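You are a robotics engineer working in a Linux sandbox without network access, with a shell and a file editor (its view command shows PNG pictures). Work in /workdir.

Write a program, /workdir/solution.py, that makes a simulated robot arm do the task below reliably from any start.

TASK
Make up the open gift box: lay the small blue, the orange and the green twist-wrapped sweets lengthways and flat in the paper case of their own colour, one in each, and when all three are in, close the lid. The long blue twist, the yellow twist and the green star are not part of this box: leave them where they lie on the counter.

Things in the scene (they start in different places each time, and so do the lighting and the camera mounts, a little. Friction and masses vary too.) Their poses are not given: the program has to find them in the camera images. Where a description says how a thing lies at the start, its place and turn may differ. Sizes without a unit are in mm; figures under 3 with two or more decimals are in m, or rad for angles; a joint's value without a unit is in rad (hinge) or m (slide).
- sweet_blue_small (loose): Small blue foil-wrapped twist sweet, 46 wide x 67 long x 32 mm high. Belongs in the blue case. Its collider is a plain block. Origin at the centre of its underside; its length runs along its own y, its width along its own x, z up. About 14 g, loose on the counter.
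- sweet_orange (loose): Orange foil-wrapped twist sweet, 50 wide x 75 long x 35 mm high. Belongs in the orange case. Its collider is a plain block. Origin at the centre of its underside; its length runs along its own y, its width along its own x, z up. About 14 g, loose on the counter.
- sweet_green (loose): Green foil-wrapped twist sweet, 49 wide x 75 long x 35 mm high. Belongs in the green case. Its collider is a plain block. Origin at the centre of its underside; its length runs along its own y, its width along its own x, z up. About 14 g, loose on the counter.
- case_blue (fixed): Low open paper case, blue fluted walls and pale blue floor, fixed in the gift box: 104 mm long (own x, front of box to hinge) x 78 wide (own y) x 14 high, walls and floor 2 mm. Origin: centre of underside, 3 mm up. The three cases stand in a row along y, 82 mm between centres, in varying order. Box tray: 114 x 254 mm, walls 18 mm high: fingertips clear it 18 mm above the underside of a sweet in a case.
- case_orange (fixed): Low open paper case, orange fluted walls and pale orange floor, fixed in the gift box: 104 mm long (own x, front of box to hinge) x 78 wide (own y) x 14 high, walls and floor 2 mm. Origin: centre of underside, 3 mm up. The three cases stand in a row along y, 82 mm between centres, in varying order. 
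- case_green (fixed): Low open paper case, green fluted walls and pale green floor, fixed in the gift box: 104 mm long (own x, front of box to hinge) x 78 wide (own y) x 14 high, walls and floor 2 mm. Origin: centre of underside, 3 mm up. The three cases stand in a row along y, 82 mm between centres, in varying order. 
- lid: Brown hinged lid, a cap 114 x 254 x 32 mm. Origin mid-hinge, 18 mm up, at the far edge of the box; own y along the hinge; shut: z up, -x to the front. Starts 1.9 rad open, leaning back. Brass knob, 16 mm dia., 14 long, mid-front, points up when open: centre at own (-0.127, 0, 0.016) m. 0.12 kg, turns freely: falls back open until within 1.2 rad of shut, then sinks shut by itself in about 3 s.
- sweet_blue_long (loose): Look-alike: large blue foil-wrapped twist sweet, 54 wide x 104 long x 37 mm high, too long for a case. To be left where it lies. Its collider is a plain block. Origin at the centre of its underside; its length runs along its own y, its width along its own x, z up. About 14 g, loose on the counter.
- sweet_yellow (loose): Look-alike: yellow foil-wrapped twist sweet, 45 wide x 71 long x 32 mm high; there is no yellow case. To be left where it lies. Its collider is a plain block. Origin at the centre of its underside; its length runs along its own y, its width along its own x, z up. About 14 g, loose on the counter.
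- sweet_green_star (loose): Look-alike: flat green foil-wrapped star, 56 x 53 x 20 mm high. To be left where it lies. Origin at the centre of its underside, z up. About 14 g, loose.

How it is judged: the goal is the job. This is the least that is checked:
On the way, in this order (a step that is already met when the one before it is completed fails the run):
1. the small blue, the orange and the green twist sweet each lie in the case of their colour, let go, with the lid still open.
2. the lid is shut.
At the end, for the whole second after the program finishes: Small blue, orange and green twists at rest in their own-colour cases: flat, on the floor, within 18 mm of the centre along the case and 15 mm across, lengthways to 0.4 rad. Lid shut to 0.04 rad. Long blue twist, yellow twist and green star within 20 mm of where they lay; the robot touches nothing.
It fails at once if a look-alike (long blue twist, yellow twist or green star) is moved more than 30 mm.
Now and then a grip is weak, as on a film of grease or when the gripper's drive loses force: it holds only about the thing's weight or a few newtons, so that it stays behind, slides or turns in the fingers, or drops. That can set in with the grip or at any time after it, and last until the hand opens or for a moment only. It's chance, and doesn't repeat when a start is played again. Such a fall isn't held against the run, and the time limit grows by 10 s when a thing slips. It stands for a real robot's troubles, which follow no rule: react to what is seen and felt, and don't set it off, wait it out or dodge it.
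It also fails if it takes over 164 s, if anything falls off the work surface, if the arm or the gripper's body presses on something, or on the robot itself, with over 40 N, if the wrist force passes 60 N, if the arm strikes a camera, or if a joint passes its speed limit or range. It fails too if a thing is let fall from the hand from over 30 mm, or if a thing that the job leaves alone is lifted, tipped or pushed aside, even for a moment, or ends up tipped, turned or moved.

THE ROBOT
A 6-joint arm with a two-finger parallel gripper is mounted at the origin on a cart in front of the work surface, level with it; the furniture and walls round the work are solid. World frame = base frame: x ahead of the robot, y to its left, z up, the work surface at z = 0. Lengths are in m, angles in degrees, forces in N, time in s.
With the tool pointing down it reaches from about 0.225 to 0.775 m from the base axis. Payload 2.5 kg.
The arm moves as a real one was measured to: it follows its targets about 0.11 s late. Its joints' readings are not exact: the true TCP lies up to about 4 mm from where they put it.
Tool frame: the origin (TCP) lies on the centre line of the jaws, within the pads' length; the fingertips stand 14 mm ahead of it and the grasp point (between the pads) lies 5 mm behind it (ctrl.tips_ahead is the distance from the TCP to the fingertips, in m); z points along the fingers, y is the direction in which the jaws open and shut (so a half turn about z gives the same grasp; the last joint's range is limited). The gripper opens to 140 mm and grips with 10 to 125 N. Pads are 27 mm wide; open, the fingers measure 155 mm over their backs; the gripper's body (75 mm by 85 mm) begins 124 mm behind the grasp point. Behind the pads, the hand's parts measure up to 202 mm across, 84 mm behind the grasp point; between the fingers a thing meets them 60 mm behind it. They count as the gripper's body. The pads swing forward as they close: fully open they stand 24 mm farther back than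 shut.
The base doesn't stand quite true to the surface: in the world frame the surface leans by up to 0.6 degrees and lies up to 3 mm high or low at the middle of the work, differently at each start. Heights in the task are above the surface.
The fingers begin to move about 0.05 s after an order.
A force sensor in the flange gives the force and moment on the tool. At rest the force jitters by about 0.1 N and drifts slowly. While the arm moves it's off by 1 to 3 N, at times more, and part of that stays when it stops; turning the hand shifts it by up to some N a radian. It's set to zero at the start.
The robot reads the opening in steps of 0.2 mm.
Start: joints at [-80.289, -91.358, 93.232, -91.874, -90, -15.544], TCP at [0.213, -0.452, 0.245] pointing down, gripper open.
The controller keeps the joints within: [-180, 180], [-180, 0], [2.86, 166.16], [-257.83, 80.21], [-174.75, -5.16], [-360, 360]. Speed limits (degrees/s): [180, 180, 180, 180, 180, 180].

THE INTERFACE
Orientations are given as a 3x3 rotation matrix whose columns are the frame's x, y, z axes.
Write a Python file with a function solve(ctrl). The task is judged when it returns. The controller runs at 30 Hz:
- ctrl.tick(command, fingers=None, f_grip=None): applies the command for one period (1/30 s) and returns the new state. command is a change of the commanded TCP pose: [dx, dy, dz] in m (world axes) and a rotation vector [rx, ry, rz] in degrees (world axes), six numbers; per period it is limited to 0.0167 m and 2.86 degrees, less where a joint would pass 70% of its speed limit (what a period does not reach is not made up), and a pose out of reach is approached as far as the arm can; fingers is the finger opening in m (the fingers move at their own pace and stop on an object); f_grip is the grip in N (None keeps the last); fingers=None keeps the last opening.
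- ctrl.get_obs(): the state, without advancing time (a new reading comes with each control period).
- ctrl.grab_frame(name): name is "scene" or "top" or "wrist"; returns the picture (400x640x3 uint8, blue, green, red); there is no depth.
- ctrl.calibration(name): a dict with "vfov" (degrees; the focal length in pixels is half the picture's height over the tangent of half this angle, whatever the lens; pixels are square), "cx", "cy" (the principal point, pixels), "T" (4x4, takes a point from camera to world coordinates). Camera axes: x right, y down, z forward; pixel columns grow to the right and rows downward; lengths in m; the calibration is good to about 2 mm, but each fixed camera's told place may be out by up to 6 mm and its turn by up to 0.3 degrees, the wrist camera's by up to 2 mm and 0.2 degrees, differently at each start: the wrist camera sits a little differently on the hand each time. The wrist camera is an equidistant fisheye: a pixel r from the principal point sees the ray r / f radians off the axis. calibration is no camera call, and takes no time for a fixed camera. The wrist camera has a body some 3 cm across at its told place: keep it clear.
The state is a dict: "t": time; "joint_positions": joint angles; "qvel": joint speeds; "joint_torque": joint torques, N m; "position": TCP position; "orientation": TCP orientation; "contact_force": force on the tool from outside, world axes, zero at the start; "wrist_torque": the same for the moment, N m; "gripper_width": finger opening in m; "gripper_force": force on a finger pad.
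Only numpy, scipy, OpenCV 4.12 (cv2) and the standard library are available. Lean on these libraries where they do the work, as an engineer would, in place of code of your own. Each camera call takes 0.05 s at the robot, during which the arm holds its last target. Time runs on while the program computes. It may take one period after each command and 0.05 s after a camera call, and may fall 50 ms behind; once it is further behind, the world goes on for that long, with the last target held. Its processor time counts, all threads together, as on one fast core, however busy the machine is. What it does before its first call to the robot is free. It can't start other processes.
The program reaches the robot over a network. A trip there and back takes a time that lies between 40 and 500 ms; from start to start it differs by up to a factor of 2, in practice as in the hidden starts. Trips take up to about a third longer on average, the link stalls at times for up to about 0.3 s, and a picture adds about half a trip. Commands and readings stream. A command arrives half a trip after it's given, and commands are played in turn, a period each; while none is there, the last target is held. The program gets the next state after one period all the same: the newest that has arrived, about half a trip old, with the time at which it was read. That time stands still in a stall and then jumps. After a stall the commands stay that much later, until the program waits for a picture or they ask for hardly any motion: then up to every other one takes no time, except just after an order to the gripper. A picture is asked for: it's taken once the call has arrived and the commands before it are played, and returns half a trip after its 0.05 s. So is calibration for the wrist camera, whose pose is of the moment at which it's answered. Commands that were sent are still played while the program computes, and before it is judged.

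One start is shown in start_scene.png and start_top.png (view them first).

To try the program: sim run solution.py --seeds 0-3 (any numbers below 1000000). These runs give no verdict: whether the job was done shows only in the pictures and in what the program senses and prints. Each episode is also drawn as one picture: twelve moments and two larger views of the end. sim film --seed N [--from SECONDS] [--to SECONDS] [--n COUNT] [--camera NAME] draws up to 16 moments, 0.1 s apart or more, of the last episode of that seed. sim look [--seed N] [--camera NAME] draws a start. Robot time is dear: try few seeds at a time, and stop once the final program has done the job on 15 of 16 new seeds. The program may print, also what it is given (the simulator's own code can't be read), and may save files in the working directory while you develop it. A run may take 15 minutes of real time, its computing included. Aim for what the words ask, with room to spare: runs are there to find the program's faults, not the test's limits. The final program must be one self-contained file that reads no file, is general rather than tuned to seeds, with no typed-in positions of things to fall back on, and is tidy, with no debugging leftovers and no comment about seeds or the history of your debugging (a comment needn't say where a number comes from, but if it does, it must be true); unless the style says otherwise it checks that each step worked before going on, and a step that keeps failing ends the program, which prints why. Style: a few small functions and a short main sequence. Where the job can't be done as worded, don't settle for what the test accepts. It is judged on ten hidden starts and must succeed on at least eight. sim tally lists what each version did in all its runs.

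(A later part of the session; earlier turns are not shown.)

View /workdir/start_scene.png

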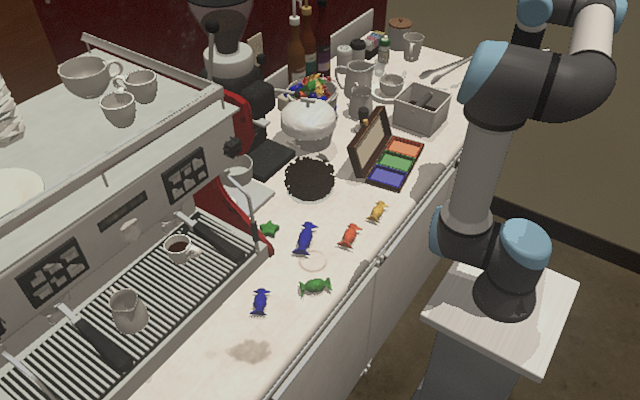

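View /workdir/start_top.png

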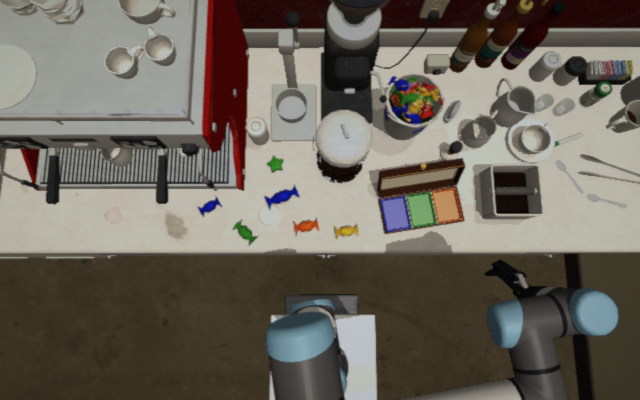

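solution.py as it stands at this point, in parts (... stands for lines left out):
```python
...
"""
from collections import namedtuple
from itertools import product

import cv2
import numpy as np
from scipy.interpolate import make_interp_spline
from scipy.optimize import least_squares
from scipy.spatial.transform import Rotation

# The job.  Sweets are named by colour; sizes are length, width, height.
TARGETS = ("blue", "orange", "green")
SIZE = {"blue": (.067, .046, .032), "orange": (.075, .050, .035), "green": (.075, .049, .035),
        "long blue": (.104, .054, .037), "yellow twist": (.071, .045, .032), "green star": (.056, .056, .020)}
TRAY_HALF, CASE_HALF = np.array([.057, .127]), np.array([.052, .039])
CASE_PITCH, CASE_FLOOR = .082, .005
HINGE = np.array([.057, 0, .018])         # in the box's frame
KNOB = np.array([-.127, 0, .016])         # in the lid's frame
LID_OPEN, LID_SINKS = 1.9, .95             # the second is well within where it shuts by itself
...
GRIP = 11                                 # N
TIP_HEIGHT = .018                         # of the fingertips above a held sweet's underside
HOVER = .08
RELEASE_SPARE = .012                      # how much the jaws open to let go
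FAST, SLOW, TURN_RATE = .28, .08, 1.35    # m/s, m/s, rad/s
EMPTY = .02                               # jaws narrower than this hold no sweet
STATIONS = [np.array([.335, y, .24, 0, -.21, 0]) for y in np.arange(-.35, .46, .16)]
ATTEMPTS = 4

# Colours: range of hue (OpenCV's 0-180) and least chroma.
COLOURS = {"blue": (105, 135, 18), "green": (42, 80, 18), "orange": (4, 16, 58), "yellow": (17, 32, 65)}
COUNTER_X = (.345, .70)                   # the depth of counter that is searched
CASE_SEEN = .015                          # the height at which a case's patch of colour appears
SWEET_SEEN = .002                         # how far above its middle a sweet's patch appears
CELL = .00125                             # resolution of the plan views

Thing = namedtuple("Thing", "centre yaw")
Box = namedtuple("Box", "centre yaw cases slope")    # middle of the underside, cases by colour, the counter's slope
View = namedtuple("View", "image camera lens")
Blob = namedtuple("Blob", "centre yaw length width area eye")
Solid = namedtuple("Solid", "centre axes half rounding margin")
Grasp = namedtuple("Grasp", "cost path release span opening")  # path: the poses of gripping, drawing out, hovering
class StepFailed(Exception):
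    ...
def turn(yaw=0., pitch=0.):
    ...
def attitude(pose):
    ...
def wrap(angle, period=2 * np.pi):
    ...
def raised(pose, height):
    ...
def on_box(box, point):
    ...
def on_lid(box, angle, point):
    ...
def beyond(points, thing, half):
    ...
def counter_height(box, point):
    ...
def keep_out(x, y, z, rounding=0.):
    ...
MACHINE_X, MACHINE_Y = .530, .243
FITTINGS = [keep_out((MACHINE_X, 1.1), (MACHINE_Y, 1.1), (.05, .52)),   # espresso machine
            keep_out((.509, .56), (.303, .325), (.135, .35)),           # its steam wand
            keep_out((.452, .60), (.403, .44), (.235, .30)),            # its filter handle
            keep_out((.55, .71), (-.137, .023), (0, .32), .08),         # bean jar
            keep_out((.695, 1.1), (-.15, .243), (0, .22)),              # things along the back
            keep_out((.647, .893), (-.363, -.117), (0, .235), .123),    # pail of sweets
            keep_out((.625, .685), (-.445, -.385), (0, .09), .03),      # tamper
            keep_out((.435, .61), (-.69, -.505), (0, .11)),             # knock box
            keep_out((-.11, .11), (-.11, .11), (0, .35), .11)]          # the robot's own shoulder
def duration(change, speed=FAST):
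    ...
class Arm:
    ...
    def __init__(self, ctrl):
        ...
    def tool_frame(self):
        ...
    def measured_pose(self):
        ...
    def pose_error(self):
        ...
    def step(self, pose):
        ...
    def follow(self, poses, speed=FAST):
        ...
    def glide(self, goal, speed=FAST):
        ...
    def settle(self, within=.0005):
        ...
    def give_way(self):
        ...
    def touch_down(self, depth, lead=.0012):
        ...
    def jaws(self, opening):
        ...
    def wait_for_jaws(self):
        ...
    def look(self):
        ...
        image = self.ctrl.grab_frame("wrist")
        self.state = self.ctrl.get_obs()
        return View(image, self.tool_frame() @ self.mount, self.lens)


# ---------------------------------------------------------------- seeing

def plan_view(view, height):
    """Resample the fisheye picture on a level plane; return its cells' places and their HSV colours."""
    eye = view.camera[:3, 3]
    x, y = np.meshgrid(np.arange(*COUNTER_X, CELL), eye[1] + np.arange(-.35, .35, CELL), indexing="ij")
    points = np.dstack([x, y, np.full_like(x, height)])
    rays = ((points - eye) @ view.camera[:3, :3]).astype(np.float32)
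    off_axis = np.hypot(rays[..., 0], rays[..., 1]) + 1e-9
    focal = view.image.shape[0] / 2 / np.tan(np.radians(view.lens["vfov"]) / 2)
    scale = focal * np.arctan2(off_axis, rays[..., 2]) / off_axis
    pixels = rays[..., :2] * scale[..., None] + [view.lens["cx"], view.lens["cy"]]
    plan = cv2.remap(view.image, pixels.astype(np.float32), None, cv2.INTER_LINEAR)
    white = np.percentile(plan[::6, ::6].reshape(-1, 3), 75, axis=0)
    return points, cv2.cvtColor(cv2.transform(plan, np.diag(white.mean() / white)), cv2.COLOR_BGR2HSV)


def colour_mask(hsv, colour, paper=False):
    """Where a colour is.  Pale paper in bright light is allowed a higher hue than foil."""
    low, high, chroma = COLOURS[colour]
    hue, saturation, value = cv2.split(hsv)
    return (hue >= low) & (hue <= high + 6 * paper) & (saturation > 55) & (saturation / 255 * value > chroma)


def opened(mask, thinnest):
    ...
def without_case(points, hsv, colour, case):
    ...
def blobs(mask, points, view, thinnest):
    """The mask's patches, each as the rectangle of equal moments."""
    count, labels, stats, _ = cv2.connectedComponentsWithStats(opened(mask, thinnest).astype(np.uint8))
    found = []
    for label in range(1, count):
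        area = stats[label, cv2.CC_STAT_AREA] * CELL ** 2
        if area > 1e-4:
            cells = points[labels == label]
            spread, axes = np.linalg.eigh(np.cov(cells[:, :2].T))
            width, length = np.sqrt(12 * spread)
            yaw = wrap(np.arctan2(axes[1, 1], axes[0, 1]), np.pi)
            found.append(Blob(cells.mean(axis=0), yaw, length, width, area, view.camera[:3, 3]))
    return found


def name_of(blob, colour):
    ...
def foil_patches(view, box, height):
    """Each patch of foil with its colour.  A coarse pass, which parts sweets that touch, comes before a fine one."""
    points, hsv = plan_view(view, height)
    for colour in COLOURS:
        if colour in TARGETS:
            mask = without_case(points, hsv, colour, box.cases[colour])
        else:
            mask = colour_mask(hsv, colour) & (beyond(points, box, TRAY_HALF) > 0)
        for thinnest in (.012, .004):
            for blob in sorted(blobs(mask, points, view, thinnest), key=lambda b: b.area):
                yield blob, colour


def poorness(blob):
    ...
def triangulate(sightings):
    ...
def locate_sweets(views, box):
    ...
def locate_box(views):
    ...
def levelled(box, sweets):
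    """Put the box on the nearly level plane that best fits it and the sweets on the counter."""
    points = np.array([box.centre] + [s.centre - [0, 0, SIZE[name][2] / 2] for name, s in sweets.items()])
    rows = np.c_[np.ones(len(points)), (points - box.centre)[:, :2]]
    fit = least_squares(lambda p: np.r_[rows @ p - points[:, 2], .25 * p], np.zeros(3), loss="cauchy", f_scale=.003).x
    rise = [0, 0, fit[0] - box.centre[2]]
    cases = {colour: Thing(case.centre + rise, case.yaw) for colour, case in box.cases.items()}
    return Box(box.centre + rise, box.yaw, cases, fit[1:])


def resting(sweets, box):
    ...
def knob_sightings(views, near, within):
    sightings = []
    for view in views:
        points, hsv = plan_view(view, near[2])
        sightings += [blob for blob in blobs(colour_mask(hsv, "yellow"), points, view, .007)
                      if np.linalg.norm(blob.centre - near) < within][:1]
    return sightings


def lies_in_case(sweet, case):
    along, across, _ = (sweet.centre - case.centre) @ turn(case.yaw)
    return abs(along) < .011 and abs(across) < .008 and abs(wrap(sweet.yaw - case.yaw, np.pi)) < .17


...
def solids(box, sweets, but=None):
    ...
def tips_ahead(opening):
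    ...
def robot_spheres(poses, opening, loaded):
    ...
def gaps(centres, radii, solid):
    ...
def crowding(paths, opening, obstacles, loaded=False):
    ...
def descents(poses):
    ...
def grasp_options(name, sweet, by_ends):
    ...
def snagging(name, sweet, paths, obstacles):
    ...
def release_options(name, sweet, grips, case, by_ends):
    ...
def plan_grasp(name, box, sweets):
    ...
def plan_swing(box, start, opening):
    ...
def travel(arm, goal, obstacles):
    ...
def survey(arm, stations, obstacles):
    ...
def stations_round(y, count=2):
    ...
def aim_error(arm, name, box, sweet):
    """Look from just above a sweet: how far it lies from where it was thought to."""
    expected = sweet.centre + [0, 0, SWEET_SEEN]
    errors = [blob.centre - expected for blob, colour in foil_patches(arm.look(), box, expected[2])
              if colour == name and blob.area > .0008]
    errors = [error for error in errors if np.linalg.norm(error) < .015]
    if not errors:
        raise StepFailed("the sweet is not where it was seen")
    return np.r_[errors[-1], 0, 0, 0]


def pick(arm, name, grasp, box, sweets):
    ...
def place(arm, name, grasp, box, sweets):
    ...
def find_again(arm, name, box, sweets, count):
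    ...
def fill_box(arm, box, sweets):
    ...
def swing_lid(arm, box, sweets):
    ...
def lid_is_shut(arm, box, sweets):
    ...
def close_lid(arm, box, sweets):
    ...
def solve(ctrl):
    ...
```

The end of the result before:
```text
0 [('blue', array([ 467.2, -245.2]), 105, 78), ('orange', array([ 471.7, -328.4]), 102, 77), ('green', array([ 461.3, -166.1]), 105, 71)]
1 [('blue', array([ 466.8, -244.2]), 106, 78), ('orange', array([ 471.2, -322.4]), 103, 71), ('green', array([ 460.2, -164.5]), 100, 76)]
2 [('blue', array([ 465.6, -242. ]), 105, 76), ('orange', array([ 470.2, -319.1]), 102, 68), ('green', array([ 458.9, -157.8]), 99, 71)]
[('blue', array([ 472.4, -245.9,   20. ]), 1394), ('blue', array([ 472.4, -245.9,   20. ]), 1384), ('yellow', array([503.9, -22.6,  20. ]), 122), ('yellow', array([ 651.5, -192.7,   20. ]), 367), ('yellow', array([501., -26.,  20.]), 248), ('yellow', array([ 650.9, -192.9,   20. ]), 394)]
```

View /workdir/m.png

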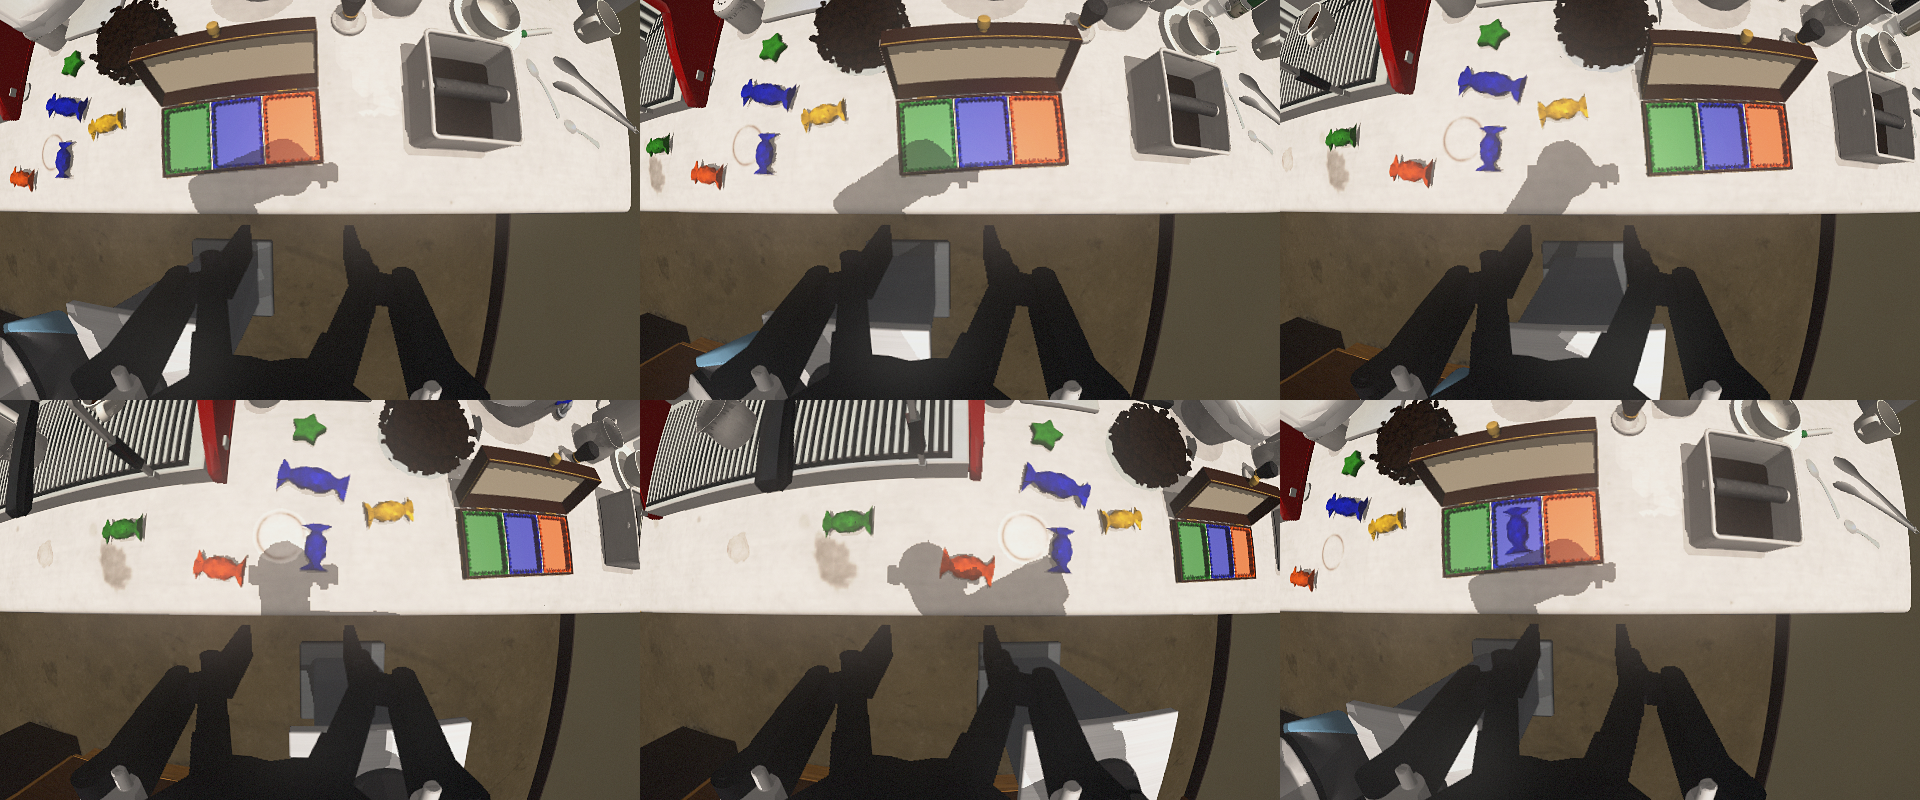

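```bash
cd /workdir; python3 - <<'E'
import pickle,cv2,numpy as np,solution as S,vr
np.set_printoptions(precision=1,suppress=True,linewidth=200)
R,box=vr.load(5);V=[S.View(*v) for t,v in R['views']];T=[]
for i in (9,4,1,5):
    P,h=S.plan_view(V[i],.02);print(i,[(c,b.centre*1e3,round(b.area*1e6)) for b,c in S.foil_patches(V[i],box,.02) if c=='orange'])
    im=cv2.cvtColor(h,cv2.COLOR_HSV2BGR)
    for c in S.COLOURS: cv2.drawContours(im,cv2.findContours(S.colour_mask(h,c,i==1).astype(np.uint8),cv2.RETR_LIST,cv2.CHAIN_APPROX_NONE)[0],-1,(255,255,0),1)
    T.append(cv2.resize(im[::-1,::-1],None,fx=1.7,fy=1.7))
    if i in(9,4):
        k=np.unravel_index(np.linalg.norm(P[...,:2]-[.412,.259],axis=2).argmin(),P.shape[:2]);print(h[k[0]-4:k[0]+5:4,k[1]-12:k[1]+13:6].reshape(-1,3).tolist())
cv2.imwrite('m.png',np.vstack([np.hstack(T[:2]),np.hstack(T[2:])]))
E
```

View /workdir/m.png

```text
9 [('orange', array([408.7, 235.3,  20. ]), 516), ('orange', array([429.1, 292.7,  20. ]), 106), ('orange', array([409.3, 235.6,  20. ]), 634)]
[[5, 149, 147], [5, 125, 120], [5, 122, 119], [5, 123, 124], [6, 127, 124], [5, 143, 141], [4, 115, 111], [5, 118, 117], [5, 125, 124], [5, 119, 118], [6, 147, 135], [4, 121, 118], [5, 128, 120], [6, 122, 117], [5, 113, 113]]
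4 [('orange', array([412.6, 257.7,  20. ]), 1638), ('orange', array([413. , 258.2,  20. ]), 1878)]
[[6, 130, 149], [6, 139, 154], [5, 126, 140], [7, 177, 223], [5, 131, 148], [7, 172, 224], [6, 161, 198], [7, 174, 230], [7, 173, 228], [6, 172, 220], [6, 164, 211], [6, 162, 201], [7, 167, 224], [7, 169, 219], [6, 168, 209]]
1 []
5 [('orange', array([410.8, 254.4,  20. ]), 1714), ('orange', array([411. , 254.9,  20. ]), 1895)]
```

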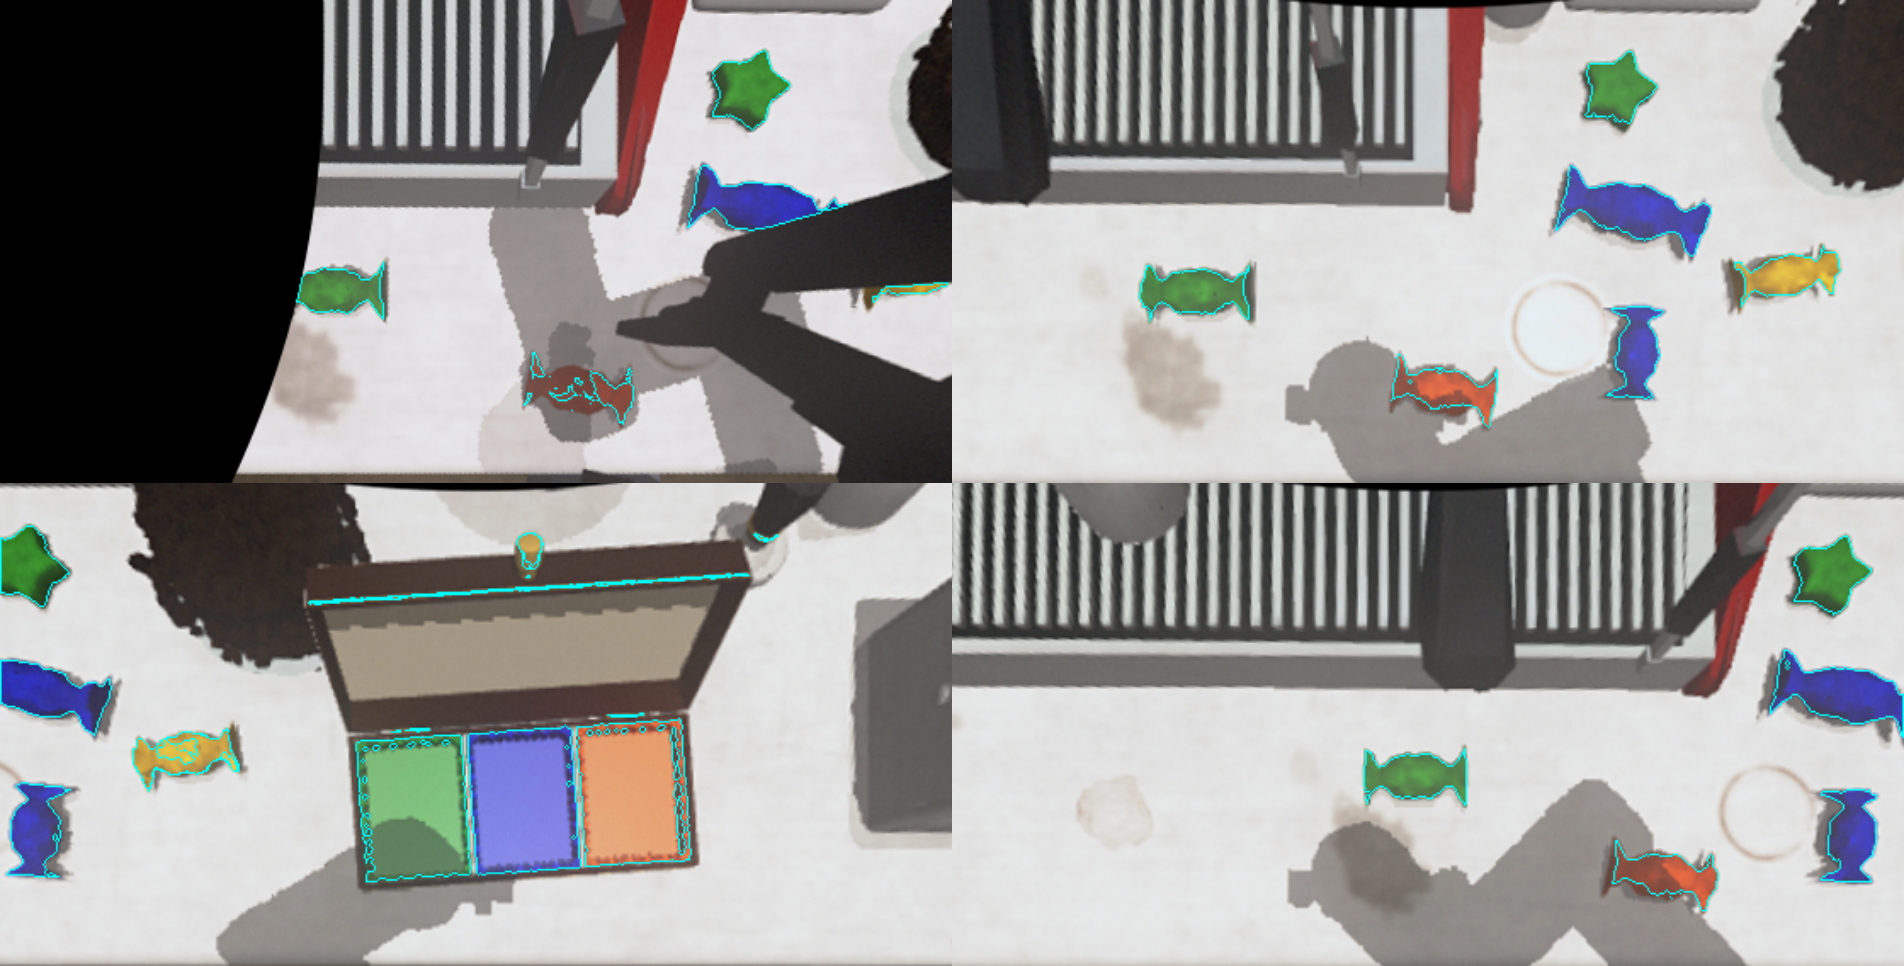

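```bash
cd /workdir; cat > ev.py <<'E'
import pickle,glob,sys,cv2,numpy as np,solution as S,vr
np.set_printoptions(precision=0,suppress=True,linewidth=220)
for k in range(len(glob.glob('d/r*.pkl'))):
    R,_=vr.load(k);V=[S.View(*v) for t,v in R['views']]
    b=S.locate_box(V[:6]);sw=S.locate_sweets(V[:6],b);l=S.levelled(b,sw)
    print(k,'box z %.1f -> %.1f'%(b.centre[2]*1e3,l.centre[2]*1e3),l.slope*1e3,'res',np.array([(sw[n].centre[2]-S.SIZE[n][2]/2-S.counter_height(l,sw[n].centre))*1e3 if n in sw else np.nan for n in S.SIZE]),end=' | ')
    st=[i for i in range(6,len(V)) if V[i].camera[2,3]>.45]
    for i,j in zip(st,st[1:]):
        if j==i+1 and R['views'][j][0]-R['views'][i][0]<2.5:
            f=S.locate_sweets(V[i:j+1],l);print(*[n[0]+str(np.r_[(f[n].centre-l.cases[n].centre-[0,0,S.SIZE[n][2]/2])@S.turn(l.yaw)*1e3,np.degrees(S.wrap(f[n].yaw-l.yaw,np.pi))].round().astype(int).tolist()).replace(' ','') for n in S.TARGETS if n in f and f[n].centre[1]<l.centre[1]+.13],end=' ; ')
    print()
E
python3 ev.py; python3 - <<'E'
s=open('solution.py').read()
def rep(a,b):
    global s
    assert s.count(a)==1,(a,s.count(a)); s=s.replace(a,b)
def between(a,b,new):
    global s
    i=s.index(a);j=s.index(b,i);s=s[:i]+new+s[j:]
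rep("def plan_view(",'''def without_haze(image):
    """Take off the veil of a smeared lens, gauged by the darkest colour channel nearby."""
    darkest = cv2.erode(cv2.blur(image, (3, 3)).min(axis=2), np.ones((71, 71), np.uint8))
    veil = cv2.blur(np.clip(darkest, 12, 80) - 12, (31, 31)).astype(np.float32)[..., None]
    return cv2.convertScaleAbs(np.maximum(image - veil, 0) * 255 / (255 - veil))


def plan_view(''')
rep("cv2.remap(view.image,","cv2.remap(without_haze(view.image),")
rep('''    fit = least_squares(lambda p: np.r_[rows @ p - points[:, 2], .25 * p], np.zeros(3), loss="cauchy", f_scale=.003).x
''','''    usual = np.array([.004, .005, .005])          # size of the plane's height and slopes

    def misfit(plane):
        return 2 * np.log1p(((rows @ (plane * usual) - points[:, 2]) / .004) ** 2).sum() + plane @ plane / 2

    fit = minimize(misfit, np.zeros(3)).x * usual
''')
rep("import least_squares","import minimize")
rep("abs(along) < .011","abs(along) < .013")
rep('''    return np.r_[errors[-1], 0, 0, 0]''','''    # The camera looks slantwise along the pads, so in that direction it is only half believed.
    axes = turn(arm.pose[3])
    return np.r_[axes @ (errors[-1] @ axes * [.5, 1, 0]), 0, 0, 0]''')
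open('solution.py','w').write(s)
E
echo; python3 ev.py; python3 - <<'E'
import pickle,cv2,numpy as np,solution as S,vr,time
T=[]
for k,I in((5,(9,4,1,8)),(7,(3,1,8,14)),(2,(1,3,-5,-4))):
  R,box=vr.load(k);V=[S.View(*v) for t,v in R['views']]
  for i in I:
    t=time.time();P,h=S.plan_view(V[i],.02);t=time.time()-t
    im=cv2.cvtColor(h,cv2.COLOR_HSV2BGR)
    for c in S.COLOURS: cv2.drawContours(im,cv2.findContours((S.without_case(P,h,c,box.cases[c]) if c in S.TARGETS and i!=1 else S.colour_mask(h,c,i==1)).astype(np.uint8),cv2.RETR_LIST,cv2.CHAIN_APPROX_NONE)[0],-1,(255,255,0),1)
    T.append(cv2.resize(im[::-1,::-1],None,fx=1.15,fy=1.15))
print(t)
cv2.imwrite('m.png',np.vstack([np.hstack(T[i:i+3]) for i in range(0,12,3)]))
E
```

View /workdir/m.png

```text
0 box z -0.4 -> -0.1 [-5.  5.] res [-3.  1. -1.  3.  3. -1.] | b[3,-1,-3,0] o[8,-1,-3,-2] g[5,-2,0,2] ;  ; 
1 box z -5.7 -> -3.3 [-1.  6.] res [-3.  4.  2. -1.  2. -0.] | o[6,0,0,2] ; o[5,1,1,2] g[7,0,-6,2] ; b[2,2,1,-1] o[5,0,2,2] g[6,0,-4,2] ;  ; 
2 box z 0.9 -> 0.5 [1. 2.] res [-1. -3.  1.  0.  2. -0.] | b[4,-2,-1,2] ; b[4,-2,-1,2] o[6,-2,-1,1] ; b[4,-2,-1,2] o[6,-2,0,1] g[6,-1,1,0] ;  ; 
3 box z -5.0 -> -4.9 [-6.  9.] res [-2. -1.  1.  3.  1. -2.] | b[7,-1,-1,2] ; b[7,-1,-1,1] g[3,-2,-1,3] ; b[7,-1,0,2] o[0,-3,-2,2] g[3,-2,-1,2] ; 
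4 box z -7.2 -> -5.9 [-6.  4.] res [ 0. -1.  0.  1.  2. -1.] | b[6,-1,-3,0] ; b[6,-1,-3,0] g[2,2,-3,2] ; b[6,-2,-5,0] o[0,-4,-4,5] g[1,1,-6,1] ;  ; 
5 box z -13.3 -> -3.5 [-4. 20.] res [-5.  5.  0.  0.  3. -3.] | b[2,-3,4,1] ;  ;  ;  ;  ;  ;  ;  ;  ; 
6 box z 3.5 -> 2.5 [ 1. -6.] res [-2.  0. -1.  0.  2. -0.] | b[7,-3,-1,0] ; b[6,-3,0,0] g[12,-2,-2,-2] ; b[7,-3,-1,0] g[4,-2,-2,1] ; b[7,-3,-1,0] o[7,1,-1,4] g[4,-2,-1,1] ;  ; 
7 box z 1.1 -> 1.0 [-7. -1.] res [ 0.  0. -2.  1.  1. -2.] | o[5,-4,1,0] ; b[4,-5,0,2] o[5,-4,0,0] ; b[3,-5,-1,3] o[4,-3,0,0] g[5,-2,1,3] ;  ; 
8 box z -1.5 -> -1.9 [-11.   2.] res [-1.  2. -1.  1. -0. -2.] | b[4,0,1,3] ; b[5,0,0,3] o[6,1,1,1] ; b[4,0,2,3] o[6,1,3,1] g[5,1,2,1] ;  ; 

0 box z -0.4 -> 0.4 [-2.  4.] res [-2.  1. -0.  3.  3. -2.] | b[3,-1,-4,0] o[9,-1,-4,-1] g[5,-1,-1,2] ;  ; 
1 box z -5.8 -> -1.6 [-1.  3.] res [-3.  3.  2. -1.  1. -1.] | o[6,0,-2,3] ; o[5,1,-1,3] g[6,0,-8,2] ; b[0,2,-1,0] o[5,0,0,2] g[6,0,-7,2] ;  ; 
2 box z 0.8 -> 0.5 [0. 2.] res [-1. -2.  1.  0.  2. -0.] | b[4,-2,-1,2] ; b[4,-2,-2,2] o[6,-2,-1,1] ; b[4,-2,-2,2] o[6,-2,0,2] g[6,-1,0,0] ;  ; 
3 box z -4.9 -> -3.6 [-3.  5.] res [-2. -1.  3.  4.  1. -3.] | b[7,-1,-2,2] ; b[7,-1,-2,2] g[2,-2,-2,2] ; b[7,-1,-2,3] o[0,-3,-4,2] g[2,-2,-2,2] ; 
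4 box z -7.3 -> -5.1 [-3.  2.] res [ 1. -1.  1.  1.  1. -2.] | b[6,-1,-4,0] ; b[6,-1,-4,0] g[1,1,-5,2] ; b[7,-2,-6,0] o[0,-4,-4,4] g[1,0,-7,1] ;  ; 
5 box z -7.9 -> -0.8 [-2.  8.] res [-5.  6.  4. -0.  3. -2.] | b[2,-2,-3,1] ;  ;  ;  ;  ;  ;  ;  ;  ; 
6 box z 3.5 -> 1.6 [ 0. -4.] res [-2. -0. -1.  1.  2. -0.] | b[7,-3,0,0] ; b[6,-3,1,0] g[11,-2,-1,-2] ; b[7,-3,0,0] g[3,-2,-1,1] ; b[6,-3,0,0] o[7,0,0,4] g[4,-2,-1,1] ;  ; 
7 box z 1.1 -> 0.8 [-3. -1.] res [ 1.  1. -3.  1.  1. -3.] | o[5,-2,-1,-2] ; b[2,-4,0,2] o[5,-2,-1,-2] ; b[2,-4,0,2] o[5,-2,-1,-1] g[1,-1,0,0] ;  ; 
8 box z -1.7 -> -1.6 [-4.  1.] res [-0.  2. -1.  2. -1. -2.] | b[4,0,1,3] ; b[4,0,0,2] o[6,1,1,1] ; b[4,0,1,3] o[5,1,3,1] g[5,1,1,0] ;  ; 
0.02824711799621582
```

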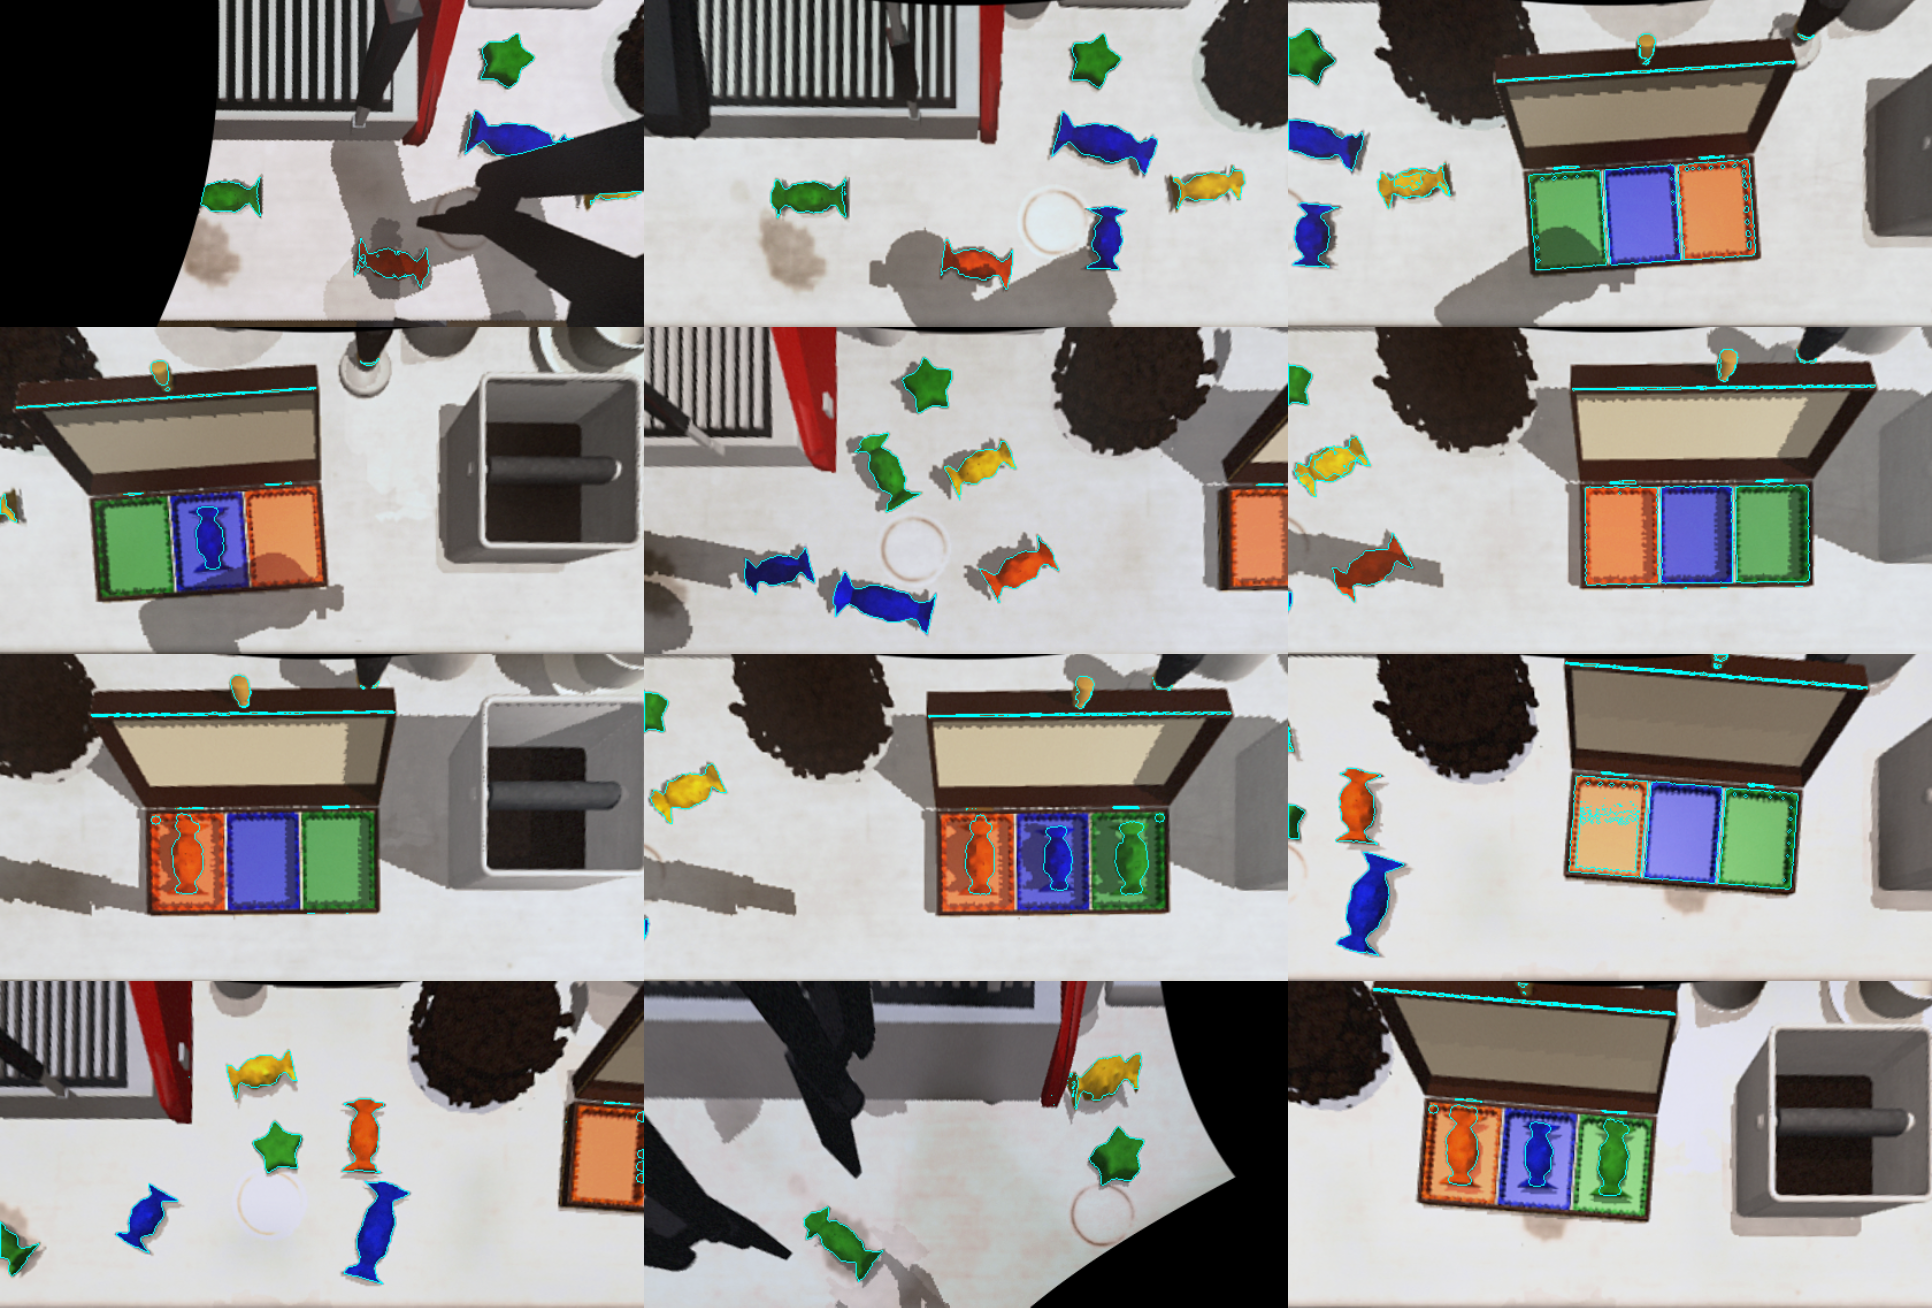

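```bash
cd /workdir; python3 - <<'E'
import pickle,cv2,glob,numpy as np,solution as S,vr
np.set_printoptions(precision=0,suppress=True,linewidth=220)
def st(h,m):
    x=h[m].astype(float);c=x[:,1]*x[:,2]/255;return 'h%s c%s'%(np.percentile(S.wrap(x[:,0],180),[3,50,97]),np.percentile(c,[3,50,97]))
for k in range(9):
    R,box=vr.load(k);V=[S.View(*v) for t,v in R['views']];sw=S.locate_sweets(V[:6],box);out=[]
    P,h=S.plan_view(V[3],.08);c=h[...,1]/255*h[...,2];out.append('red '+st(h,(P[...,0]>.55)&(P[...,1]>.25)&(P[...,1]<.28)&(c>45)))
    P,h=S.plan_view(V[1],.0);c=h[...,1]/255*h[...,2];l=(P-box.centre)@S.turn(box.yaw);out.append('lid '+st(h,(l[...,0]>.062)&(l[...,0]<.08)&(abs(l[...,1])<.1)))
    o=sw['orange'];X=[]
    for v in V:
        P,h=S.plan_view(v,.018);m=(np.linalg.norm(P[...,:2]-o.centre[:2],axis=2)<.011)&(h[...,1]>90)&(h[...,2]>45)&(abs(S.wrap(h[...,0]-8.,180))<10)
        if m.sum()>200: x=h[m].astype(float);X.append([np.median(x[:,0]),np.median(x[:,1]*x[:,2]/255)])
    out.append('orange min %s max %s'%(np.min(X,0),np.max(X,0)))
    for v,a in((V[-1],0),(V[-3],1.9)):
        n=S.on_lid(box,a,S.KNOB);P,h=S.plan_view(v,n[2]);m=np.linalg.norm(P-n,axis=2)<.005
        if m.any(): out.append('knob '+st(h,m))
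    print(k,*out,sep=' | ')
E
```

```text
0 | red h[-1.  0.  2.] c[ 63.  86. 114.] | lid h[ 3.  8. 19.] c[ 6. 28. 80.] | orange min [  9. 186.] max [ 10. 193.] | knob h[21. 23. 24.] c[127. 130. 132.] | knob h[19. 20. 21.] c[ 89.  97. 129.]
1 | red h[-1.  1.  2.] c[ 49. 102. 131.] | lid h[ 6.  9. 16.] c[16. 33. 55.] | orange min [  7. 127.] max [ 10. 202.] | knob h[18. 20. 22.] c[113. 131. 134.] | knob h[18. 19. 22.] c[ 64. 107. 136.]
2 | red h[-1.  0.  2.] c[ 51. 107. 128.] | lid h[ 6.  9. 18.] c[13. 37. 86.] | orange min [  9. 160.] max [ 10. 204.] | knob h[19. 21. 24.] c[124. 138. 145.] | knob h[ 0.  0. 20.] c[ 0.  0. 73.]
3 | red h[-1.  0.  2.] c[ 57. 118. 134.] | lid h[ 5.  8. 17.] c[10. 34. 54.] | orange min [  1. 104.] max [ 11. 202.] | knob h[-90. -45.  60.] c[0. 1. 1.] | knob h[0. 0. 0.] c[0. 0. 0.]
4 | red h[-1.  0.  2.] c[ 70. 107. 120.] | lid h[ 5.  9. 14.] c[14. 28. 38.] | orange min [ 1. 87.] max [  9. 108.] | knob h[20. 25. 29.] c[129. 139. 145.] | knob h[20. 27. 32.] c[ 78. 115. 126.]
5 | red h[0. 1. 2.] c[ 46. 110. 125.] | lid h[ 0.  5. 13.] c[19. 25. 36.] | orange min [ 6. 72.] max [  7. 193.] | knob h[19. 20. 21.] c[ 35.  78. 124.]
6 | red h[-1.  0.  1.] c[ 58. 112. 131.] | lid h[ 4.  7. 17.] c[17. 36. 78.] | orange min [  9. 175.] max [ 10. 202.] | knob h[18. 23. 27.] c[133. 145. 154.] | knob h[17. 19. 23.] c[ 99. 129. 132.]
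7 | red h[0. 1. 2.] c[101. 136. 146.] | lid h[ 4.  7. 17.] c[14. 30. 87.] | orange min [  7. 101.] max [  9. 200.] | knob h[17. 19. 21.] c[ 88. 136. 145.] | knob h[18. 19. 20.] c[121. 127. 132.]
8 | red h[-1.  0.  1.] c[ 61.  84. 105.] | lid h[ 1.  7. 19.] c[ 8. 20. 63.] | orange min [ 10. 195.] max [ 10. 204.] | knob h[20. 20. 22.] c[ 93. 123. 130.] | knob h[20. 27. 32.] c[ 81. 109. 116.]
```

```bash
cd /workdir; python3 - <<'E'
s=open('solution.py').read()
def rep(a,b):
    global s
    assert s.count(a)==1,(a,s.count(a)); s=s.replace(a,b)
rep('''"orange": (4, 16, 58), "yellow": (17, 32, 65)}''','''"orange": (3, 15, 52), "yellow": (16, 34, 65),
           "brass": (14, 38, 55)}''')
rep("    for colour in COLOURS:\n",'    for colour in (*TARGETS, "yellow"):\n')
rep("high + 6 * paper","high + 7 * paper")
rep('''        sightings += [blob for blob in blobs(colour_mask(hsv, "yellow"), points, view, .007)
                      if np.linalg.norm(blob.centre - near) < within][:1]
''','''        small = [blob for blob in blobs(colour_mask(hsv, "brass"), points, view, .007) if blob.area < 5e-4]
        small.sort(key=lambda blob: np.linalg.norm(blob.centre - near))
        sightings += [blob for blob in small[:1] if np.linalg.norm(blob.centre - near) < within]
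''')
rep("if area > 1e-4:","if area > 8e-5:")
open('solution.py','w').write(s)
E
python3 ev.py | cut -c1-150; sh mkdev.sh; sim run dev.py --seeds 49; sim run dev.py --seeds 200-204
```

```text
0 box z -0.4 -> 0.4 [-2.  4.] res [-2.  1. -0.  3.  3. -2.] | b[3,-1,-4,0] o[9,-1,-4,-1] g[5,-1,-1,2] ;  ; 
1 box z -5.4 -> -1.8 [-1.  3.] res [-3.  3.  3. -1.  1. -1.] | o[6,0,-2,2] ; o[5,1,-1,3] g[6,0,-8,2] ; b[0,2,-1,0] o[5,0,1,2] g[6,0,-6,2] ;  ; 
2 box z 1.1 -> 0.7 [0. 2.] res [-1. -2.  1.  0.  2. -1.] | b[4,-2,-2,2] ; b[4,-2,-2,2] o[6,-2,-1,1] ; b[4,-2,-2,2] o[6,-2,0,2] g[6,-1,-1,0] ;  ; 
3 box z -4.9 -> -3.6 [-3.  5.] res [-2. -2.  3.  4.  1. -2.] | b[7,-1,-2,2] ; b[7,-1,-2,2] g[2,-2,-2,2] ; b[7,-1,-2,3] o[0,-3,-4,2] g[2,-2,-2,2] ; 
4 box z -7.4 -> -5.1 [-3.  2.] res [ 1. -1.  1.  1.  1. -2.] | b[6,-1,-4,0] ; b[6,-1,-4,0] g[1,1,-5,2] ; b[7,-2,-6,0] o[0,-4,-4,4] g[1,0,-7,1] ;  ; 
5 box z -7.0 -> -1.2 [-2.  8.] res [-4.  5.  4. -1.  3. -2.] | b[2,-3,-2,1] ;  ;  ;  ;  ;  ;  ;  ;  ; 
6 box z 3.5 -> 1.6 [ 0. -4.] res [-2. -0. -1.  1.  2. -0.] | b[7,-3,0,0] ; b[6,-3,1,0] g[11,-2,-1,-2] ; b[7,-3,0,0] g[3,-2,-1,1] ; b[6,-3,0,0] o[7,0,0
7 box z 1.0 -> 0.7 [-3. -1.] res [ 1.  0. -3.  1.  2. -3.] | o[5,-2,-1,-2] ; b[2,-4,0,2] o[5,-2,-1,-1] ; b[2,-4,0,2] o[5,-2,-1,-2] g[1,-1,0,1] ;  ; 
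8 box z -1.5 -> -1.5 [-3.  1.] res [-1.  3. -1.  2. -0. -2.] | b[4,0,1,3] ; b[5,0,-1,2] o[6,1,1,1] ; b[4,0,1,2] o[5,1,3,1] g[5,1,1,0] ;  ; 
seed 49: ran (82.6 s, 2.63 s of it while the program computed)
  peaks (forces smoothed over 0.04 s; joint_speed as a share of its limit): {'wrist_N': 13.3, 'joint_speed': 0.58}
  printed:
    seen {'blue': [442, 116, -2, -6], 'orange': [412, 259, 8, 78], 'green': [482, 440, 8, 89], 'long blue': [547, 122, 1, 76], 'yellow twist': [498, 6, 3, -82], 'green star': [641, 129, -1, -9]}
    box [ 467.9 -244.3   -7. ] -> -1.2 slope [-1.9  7.9] yaw 4
    9.2 pick blue 0.0 [-5.9  0.   0. ] 0.068
      aim [-0.4 -0.8]
      width 46.0 force 11.2
      touch 5.1 mm above bottom, peak 14.0 N, 4.9 s
    seen {'blue': [470, -246, 1, 5, 'case', 2, -2]}
    30.2 pick orange 0.03 [77.7  0.   0. ] 0.07200000000000001
      aim [0.8 0.6]
      width 49.3 force 8.3
      touch 0.5 mm above bottom, peak 1.6 N, 6.8 s
    seen {'blue': [470, -246, 1, 4, 'case', 2, -2], 'orange': [480, -328, 1, 3, 'case', 7, -2]}
    54.8 pick green 0.73 [ -1.  -45.8   0. ] 0.097
      aim [ 0.2 -0.4]
      width 74.5 force 12.7
      touch 6.7 mm above bottom, peak 10.4 N, 5.4 s
    seen {'blue': [470, -246, 2, 5, 'case', 2, -2], 'orange': [479, -329, -1, 2, 'case', 6, -3], 'green': [468, -164, 6, 7, 'case', 6, -2]}
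    knob [] None
    Stopped: the lid is neither shut nor open.
    d/r9.pkl
seed 49 drawn, picture: /workdir/pics/film_34_49.png
1 run
seed 200: ran (95.26 s, 2.58 s of it while the program computed)
  peaks (forces smoothed over 0.04 s; joint_speed as a share of its limit): {'wrist_N': 20.89, 'joint_speed': 0.57}
  printed:
    seen {'blue': [516, 212, 0, -39], 'orange': [408, 214, 2, 50], 'green': [426, 366, 0, 52], 'long blue': [500, 79, 3, -68], 'yellow twist': [404, -43, 0, 87], 'green star': [637, 185, -1, 23]}
    box [ 481.7 -237.1   -1.5] -> -0.3 slope [-1.3  1.5] yaw -11
    9.2 pick orange 0.03 [-130.1    0.     0. ] 0.07200000000000001
      aim [-2.2  0.1]
      width 48.7 force 17.9
      touch 10.3 mm above bottom, peak 11.8 N, 4.6 s
    seen {'orange': [472, -318, 1, -11, 'case', 6, 1]}
    32.3 pick green 0.11 [-128.3   11.5    0. ] 0.07100000000000001
      aim [-2.1 -0.3]
      width 48.3 force 12.1
      touch 7.9 mm above bottom, peak 12.2 N, 5.0 s
    seen {'blue': [516, 211, 2, -38], 'orange': [472, -318, 3, -13, 'case', 6, 1], 'green': [504, -157, 3, -11, 'case', 7, 1]}
    56.7 pick blue 0.49 [-128.7   22.9    0. ] 0.089
      aim [-2.7 -0.4]
      width 66.3 force 11.3
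      touch 9.4 mm above bottom, peak 11.3 N, 3.9 s
    seen {'blue': [483, -236, 3, -12, 'case', 1, 1], 'orange': [471, -318, 3, -11, 'case', 6, 0], 'green': [505, -157, 4, -11, 'case', 8, 1]}
    knob [(array([-2.2,  0.1]), 191)] None
      touch 0.6 mm above bottom, peak 1.0 N, 1.9 s
      jaws 35.9 -> 14.7
      jaws 14.7 -> 35.5
    knob [(array([ 1.2, -0.4]), 263), (array([ 1.8, -0.9]), 281)] [ 1.6 -0.4 -1.5]
    Done: the three sweets are in their cases and the lid is shut.
    d/r11.pkl
seed 201: ran (86.2 s, 1.32 s of it while the program computed)
  peaks (forces smoothed over 0.04 s; joint_speed as a share of its limit): {'wrist_N': 21.44, 'joint_speed': 0.45}
  printed:
    seen {'blue': [470, -53, -2, -65], 'orange': [448, 56, -8, -2], 'green': [468, 156, -8, -4], 'long blue': [398, 348, 4, 86], 'yellow twist': [558, 201, 1, -86], 'green star': [637, 113, -5, 12]}
    box [ 498.5 -249.7  -10.1] -> -5.3 slope [-0.5  3.3] yaw 3
    8.9 pick orange 0.0 [-1.6  0.   0. ] 0.07200000000000001
      aim [-1.6 -0.5]
      width 49.7 force 11.0
      touch 4.9 mm above bottom, peak 15.2 N, 5.3 s
    seen {'blue': [470, -53, -1, -65], 'orange': [497, -171, -6, 4, 'case', 2, -3], 'green': [472, 156, -5, -5]}
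    29.8 pick green 0.0 [-4.3  0.   0. ] 0.07100000000000001
      aim [-0.9  0. ]
      width 48.5 force 11.1
      touch 6.7 mm above bottom, peak 9.0 N, 4.8 s
    seen {'blue': [471, -52, -3, -65], 'orange': [498, -171, 2, 4, 'case', 4, -4], 'green': [501, -253, -5, 2, 'case', 3, -3]}
    49.8 pick blue 0.1 [-65.  -11.5   0. ] 0.068
      aim [-1.6  0.6]
      width 46.0 force 4.9
      touch 0.5 mm above bottom, peak 0.8 N, 5.6 s
    seen {'blue': [505, -334, -6, 1, 'case', 2, -3], 'orange': [499, -171, 0, 4, 'case', 4, -3], 'green': [501, -252, -5, 3, 'case', 3, -3]}
    knob [(array([-1.3,  1.5]), 203)] None
      touch 0.5 mm above bottom, peak 0.9 N, 1.8 s
      jaws 35.9 -> 14.9
      jaws 14.9 -> 35.9
    knob [(array([1.8, 0.5]), 283), (array([ 2.6, -0.1]), 266)] [ 2.4  0.3 -1.8]
    Done: the three sweets are in their cases and the lid is shut.
    d/r12.pkl
seed 202: ran (89.98 s, 1.23 s of it while the program computed)
  peaks (forces smoothed over 0.04 s; joint_speed as a share of its limit): {'wrist_N': 17.07, 'joint_speed': 0.54}
  printed:
    seen {'blue': [471, -9, -8, 11], 'orange': [483, 101, -7, 28], 'green': [432, 246, -6, -21], 'long blue': [403, 369, 3, 86], 'yellow twist': [565, 200, -5, 87], 'green star': [621, 90, -7, 5]}
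    box [ 451.2 -251.7   -4.8] -> -5.4 slope [-1.4 -0.4] yaw 6
    9.0 pick orange 0.01 [27.8  0.   0. ] 0.07200000000000001
      aim [-1.5 -0.9]
      width 49.7 force 10.9
      touch 4.0 mm above bottom, peak 14.3 N, 6.0 s
    seen {'blue': [471, -11, -3, 13], 'orange': [462, -334, -2, 7, 'case', 1, -1]}
    31.0 pick green 0.01 [-21.1   0.    0. ] 0.07100000000000001
      aim [-1.1  0.1]
      width 49.1 force 11.2
      touch 4.4 mm above bottom, peak 15.6 N, 5.4 s
    seen {'blue': [472, -9, -7, 11], 'orange': [462, -335, -5, 7, 'case', 1, -2], 'green': [444, -171, -3, 8, 'case', 2, -1]}
    51.7 pick blue 0.03 [-168.9    0.     0. ] 0.068
      aim [-0.2  1.3]
      width 46.2 force 11.6
      touch 4.6 mm above bottom, peak 15.3 N, 4.6 s
    seen {'blue': [452, -253, -3, 8, 'case', 1, -1], 'orange': [462, -334, -3, 7, 'case', 1, -1], 'green': [445, -171, -3, 8, 'case', 3, -1]}
    knob [(array([-0.3,  0.4]), 180)] None
      touch 0.5 mm above bottom, peak 0.3 N, 2.0 s
      jaws 35.9 -> 14.7
      jaws 14.7 -> 35.9
    knob [(array([ 2. , -0.2]), 252), (array([ 2.6, -0.1]), 259)] [ 2.3 -0.2  0.4]
    Done: the three sweets are in their cases and the lid is shut.
    d/r10.pkl
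seed 203: ran (88.81 s, 1.23 s of it while the program computed)
  peaks (forces smoothed over 0.04 s; joint_speed as a share of its limit): {'wrist_N': 20.54, 'joint_speed': 0.51}
  printed:
    seen {'blue': [509, 54, -2, 60], 'orange': [531, 191, -3, 65], 'green': [484, -53, 0, -61], 'long blue': [412, 124, 0, -79], 'yellow twist': [436, 345, -1, 75], 'green star': [637, 99, -1, -14]}
    box [ 459.5 -281.1   -3.7] -> -1.8 slope [-0.5  1.2] yaw -10
    8.7 pick blue 0.11 [60.3 11.5  0. ] 0.068
      aim [-0.3  0.1]
      width 45.6 force 11.2
      touch 7.5 mm above bottom, peak 14.4 N, 4.2 s
    seen {'blue': [478, -203, 6, -12, 'case', 5, -2], 'green': [484, -53, -1, -60]}
    30.9 pick orange 0.11 [-115.3   11.5    0. ] 0.07200000000000001
      aim [-4.5  1.4]
      width 49.5 force 10.9
      touch 8.4 mm above bottom, peak 12.1 N, 4.6 s
    seen {'blue': [479, -202, 2, -10, 'case', 6, -1], 'orange': [451, -364, 2, -10, 'case', 5, -1], 'green': [484, -52, -1, -60]}
    54.8 pick green 0.15 [-60.6 -11.5   0. ] 0.07100000000000001
      aim [-2.7  0. ]
      width 48.7 force 11.0
      touch 6.9 mm above bottom, peak 13.3 N, 4.6 s
    seen {'blue': [478, -203, 5, -12, 'case', 5, -2], 'orange': [450, -364, 4, -9, 'case', 5, -1], 'green': [462, -282, 4, -9, 'case', 3, -1]}
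    knob [(array([-2.6,  1.4]), 211)] None
      touch 0.5 mm above bottom, peak 0.5 N, 1.7 s
      jaws 35.9 -> 14.9
      jaws 14.9 -> 35.1
    knob [(array([ 2.3, -0.8]), 248), (array([ 1.6, -1.2]), 222)] [ 1.9 -1.   1. ]
    Done: the three sweets are in their cases and the lid is shut.
    d/r13.pkl
seed 204: ran (89.31 s, 1.23 s of it while the program computed)
  peaks (forces smoothed over 0.04 s; joint_speed as a share of its limit): {'wrist_N': 16.72, 'joint_speed': 0.49}
  printed:
    seen {'blue': [506, 147, 1, -51], 'orange': [463, 40, -1, 36], 'green': [409, 270, -1, -14], 'long blue': [400, 390, 5, -90], 'yellow twist': [381, -57, 1, 75], 'green star': [631, 121, -3, -1]}
    box [ 474.9 -225.8   -1.2] -> -0.7 slope [-2.5  2.3] yaw -10
    9.1 pick orange 0.01 [36.4  0.   0. ] 0.07200000000000001
      aim [-0.6 -1.1]
      width 49.7 force 10.8
      touch 5.1 mm above bottom, peak 16.0 N, 5.3 s
    seen {'blue': [506, 147, 1, -52], 'orange': [493, -145, 2, -7, 'case', 4, 0]}
    30.0 pick blue 0.02 [-51.4   0.    0. ] 0.068
      aim [-1.  0.]
      width 45.8 force 11.1
      touch 4.3 mm above bottom, peak 12.8 N, 4.9 s
    seen {'blue': [464, -308, 2, -9, 'case', 3, -1], 'orange': [492, -145, 3, -8, 'case', 3, 0]}
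    50.0 pick green 0.03 [166.1   0.    0. ] 0.07100000000000001
      aim [-0.3  0.6]
      width 48.3 force 11.2
      touch 4.5 mm above bottom, peak 15.4 N, 5.5 s
    seen {'blue': [464, -308, 1, -9, 'case', 3, -1], 'orange': [492, -145, 2, -8, 'case', 3, 0], 'green': [478, -226, 3, -11, 'case', 3, 0]}
    knob [(array([-0.2, -0.4]), 197)] None
      touch 0.6 mm above bottom, peak 0.7 N, 1.8 s
      jaws 35.9 -> 14.7
      jaws 14.7 -> 35.7
    knob [(array([ 2.1, -0.7]), 259), (array([ 2.5, -0.9]), 272)] [ 2.3 -0.7 -0.4]
    Done: the three sweets are in their cases and the lid is shut.
    d/r14.pkl
seed 200 drawn, picture: /workdir/pics/film_39_200.png
seed 201 drawn, picture: /workdir/pics/film_39_201.png
seed 202 drawn, picture: /workdir/pics/film_39_202.png
seed 203 drawn, picture: /workdir/pics/film_39_203.png
seed 204 drawn, picture: /workdir/pics/film_39_204.png
5 run
```

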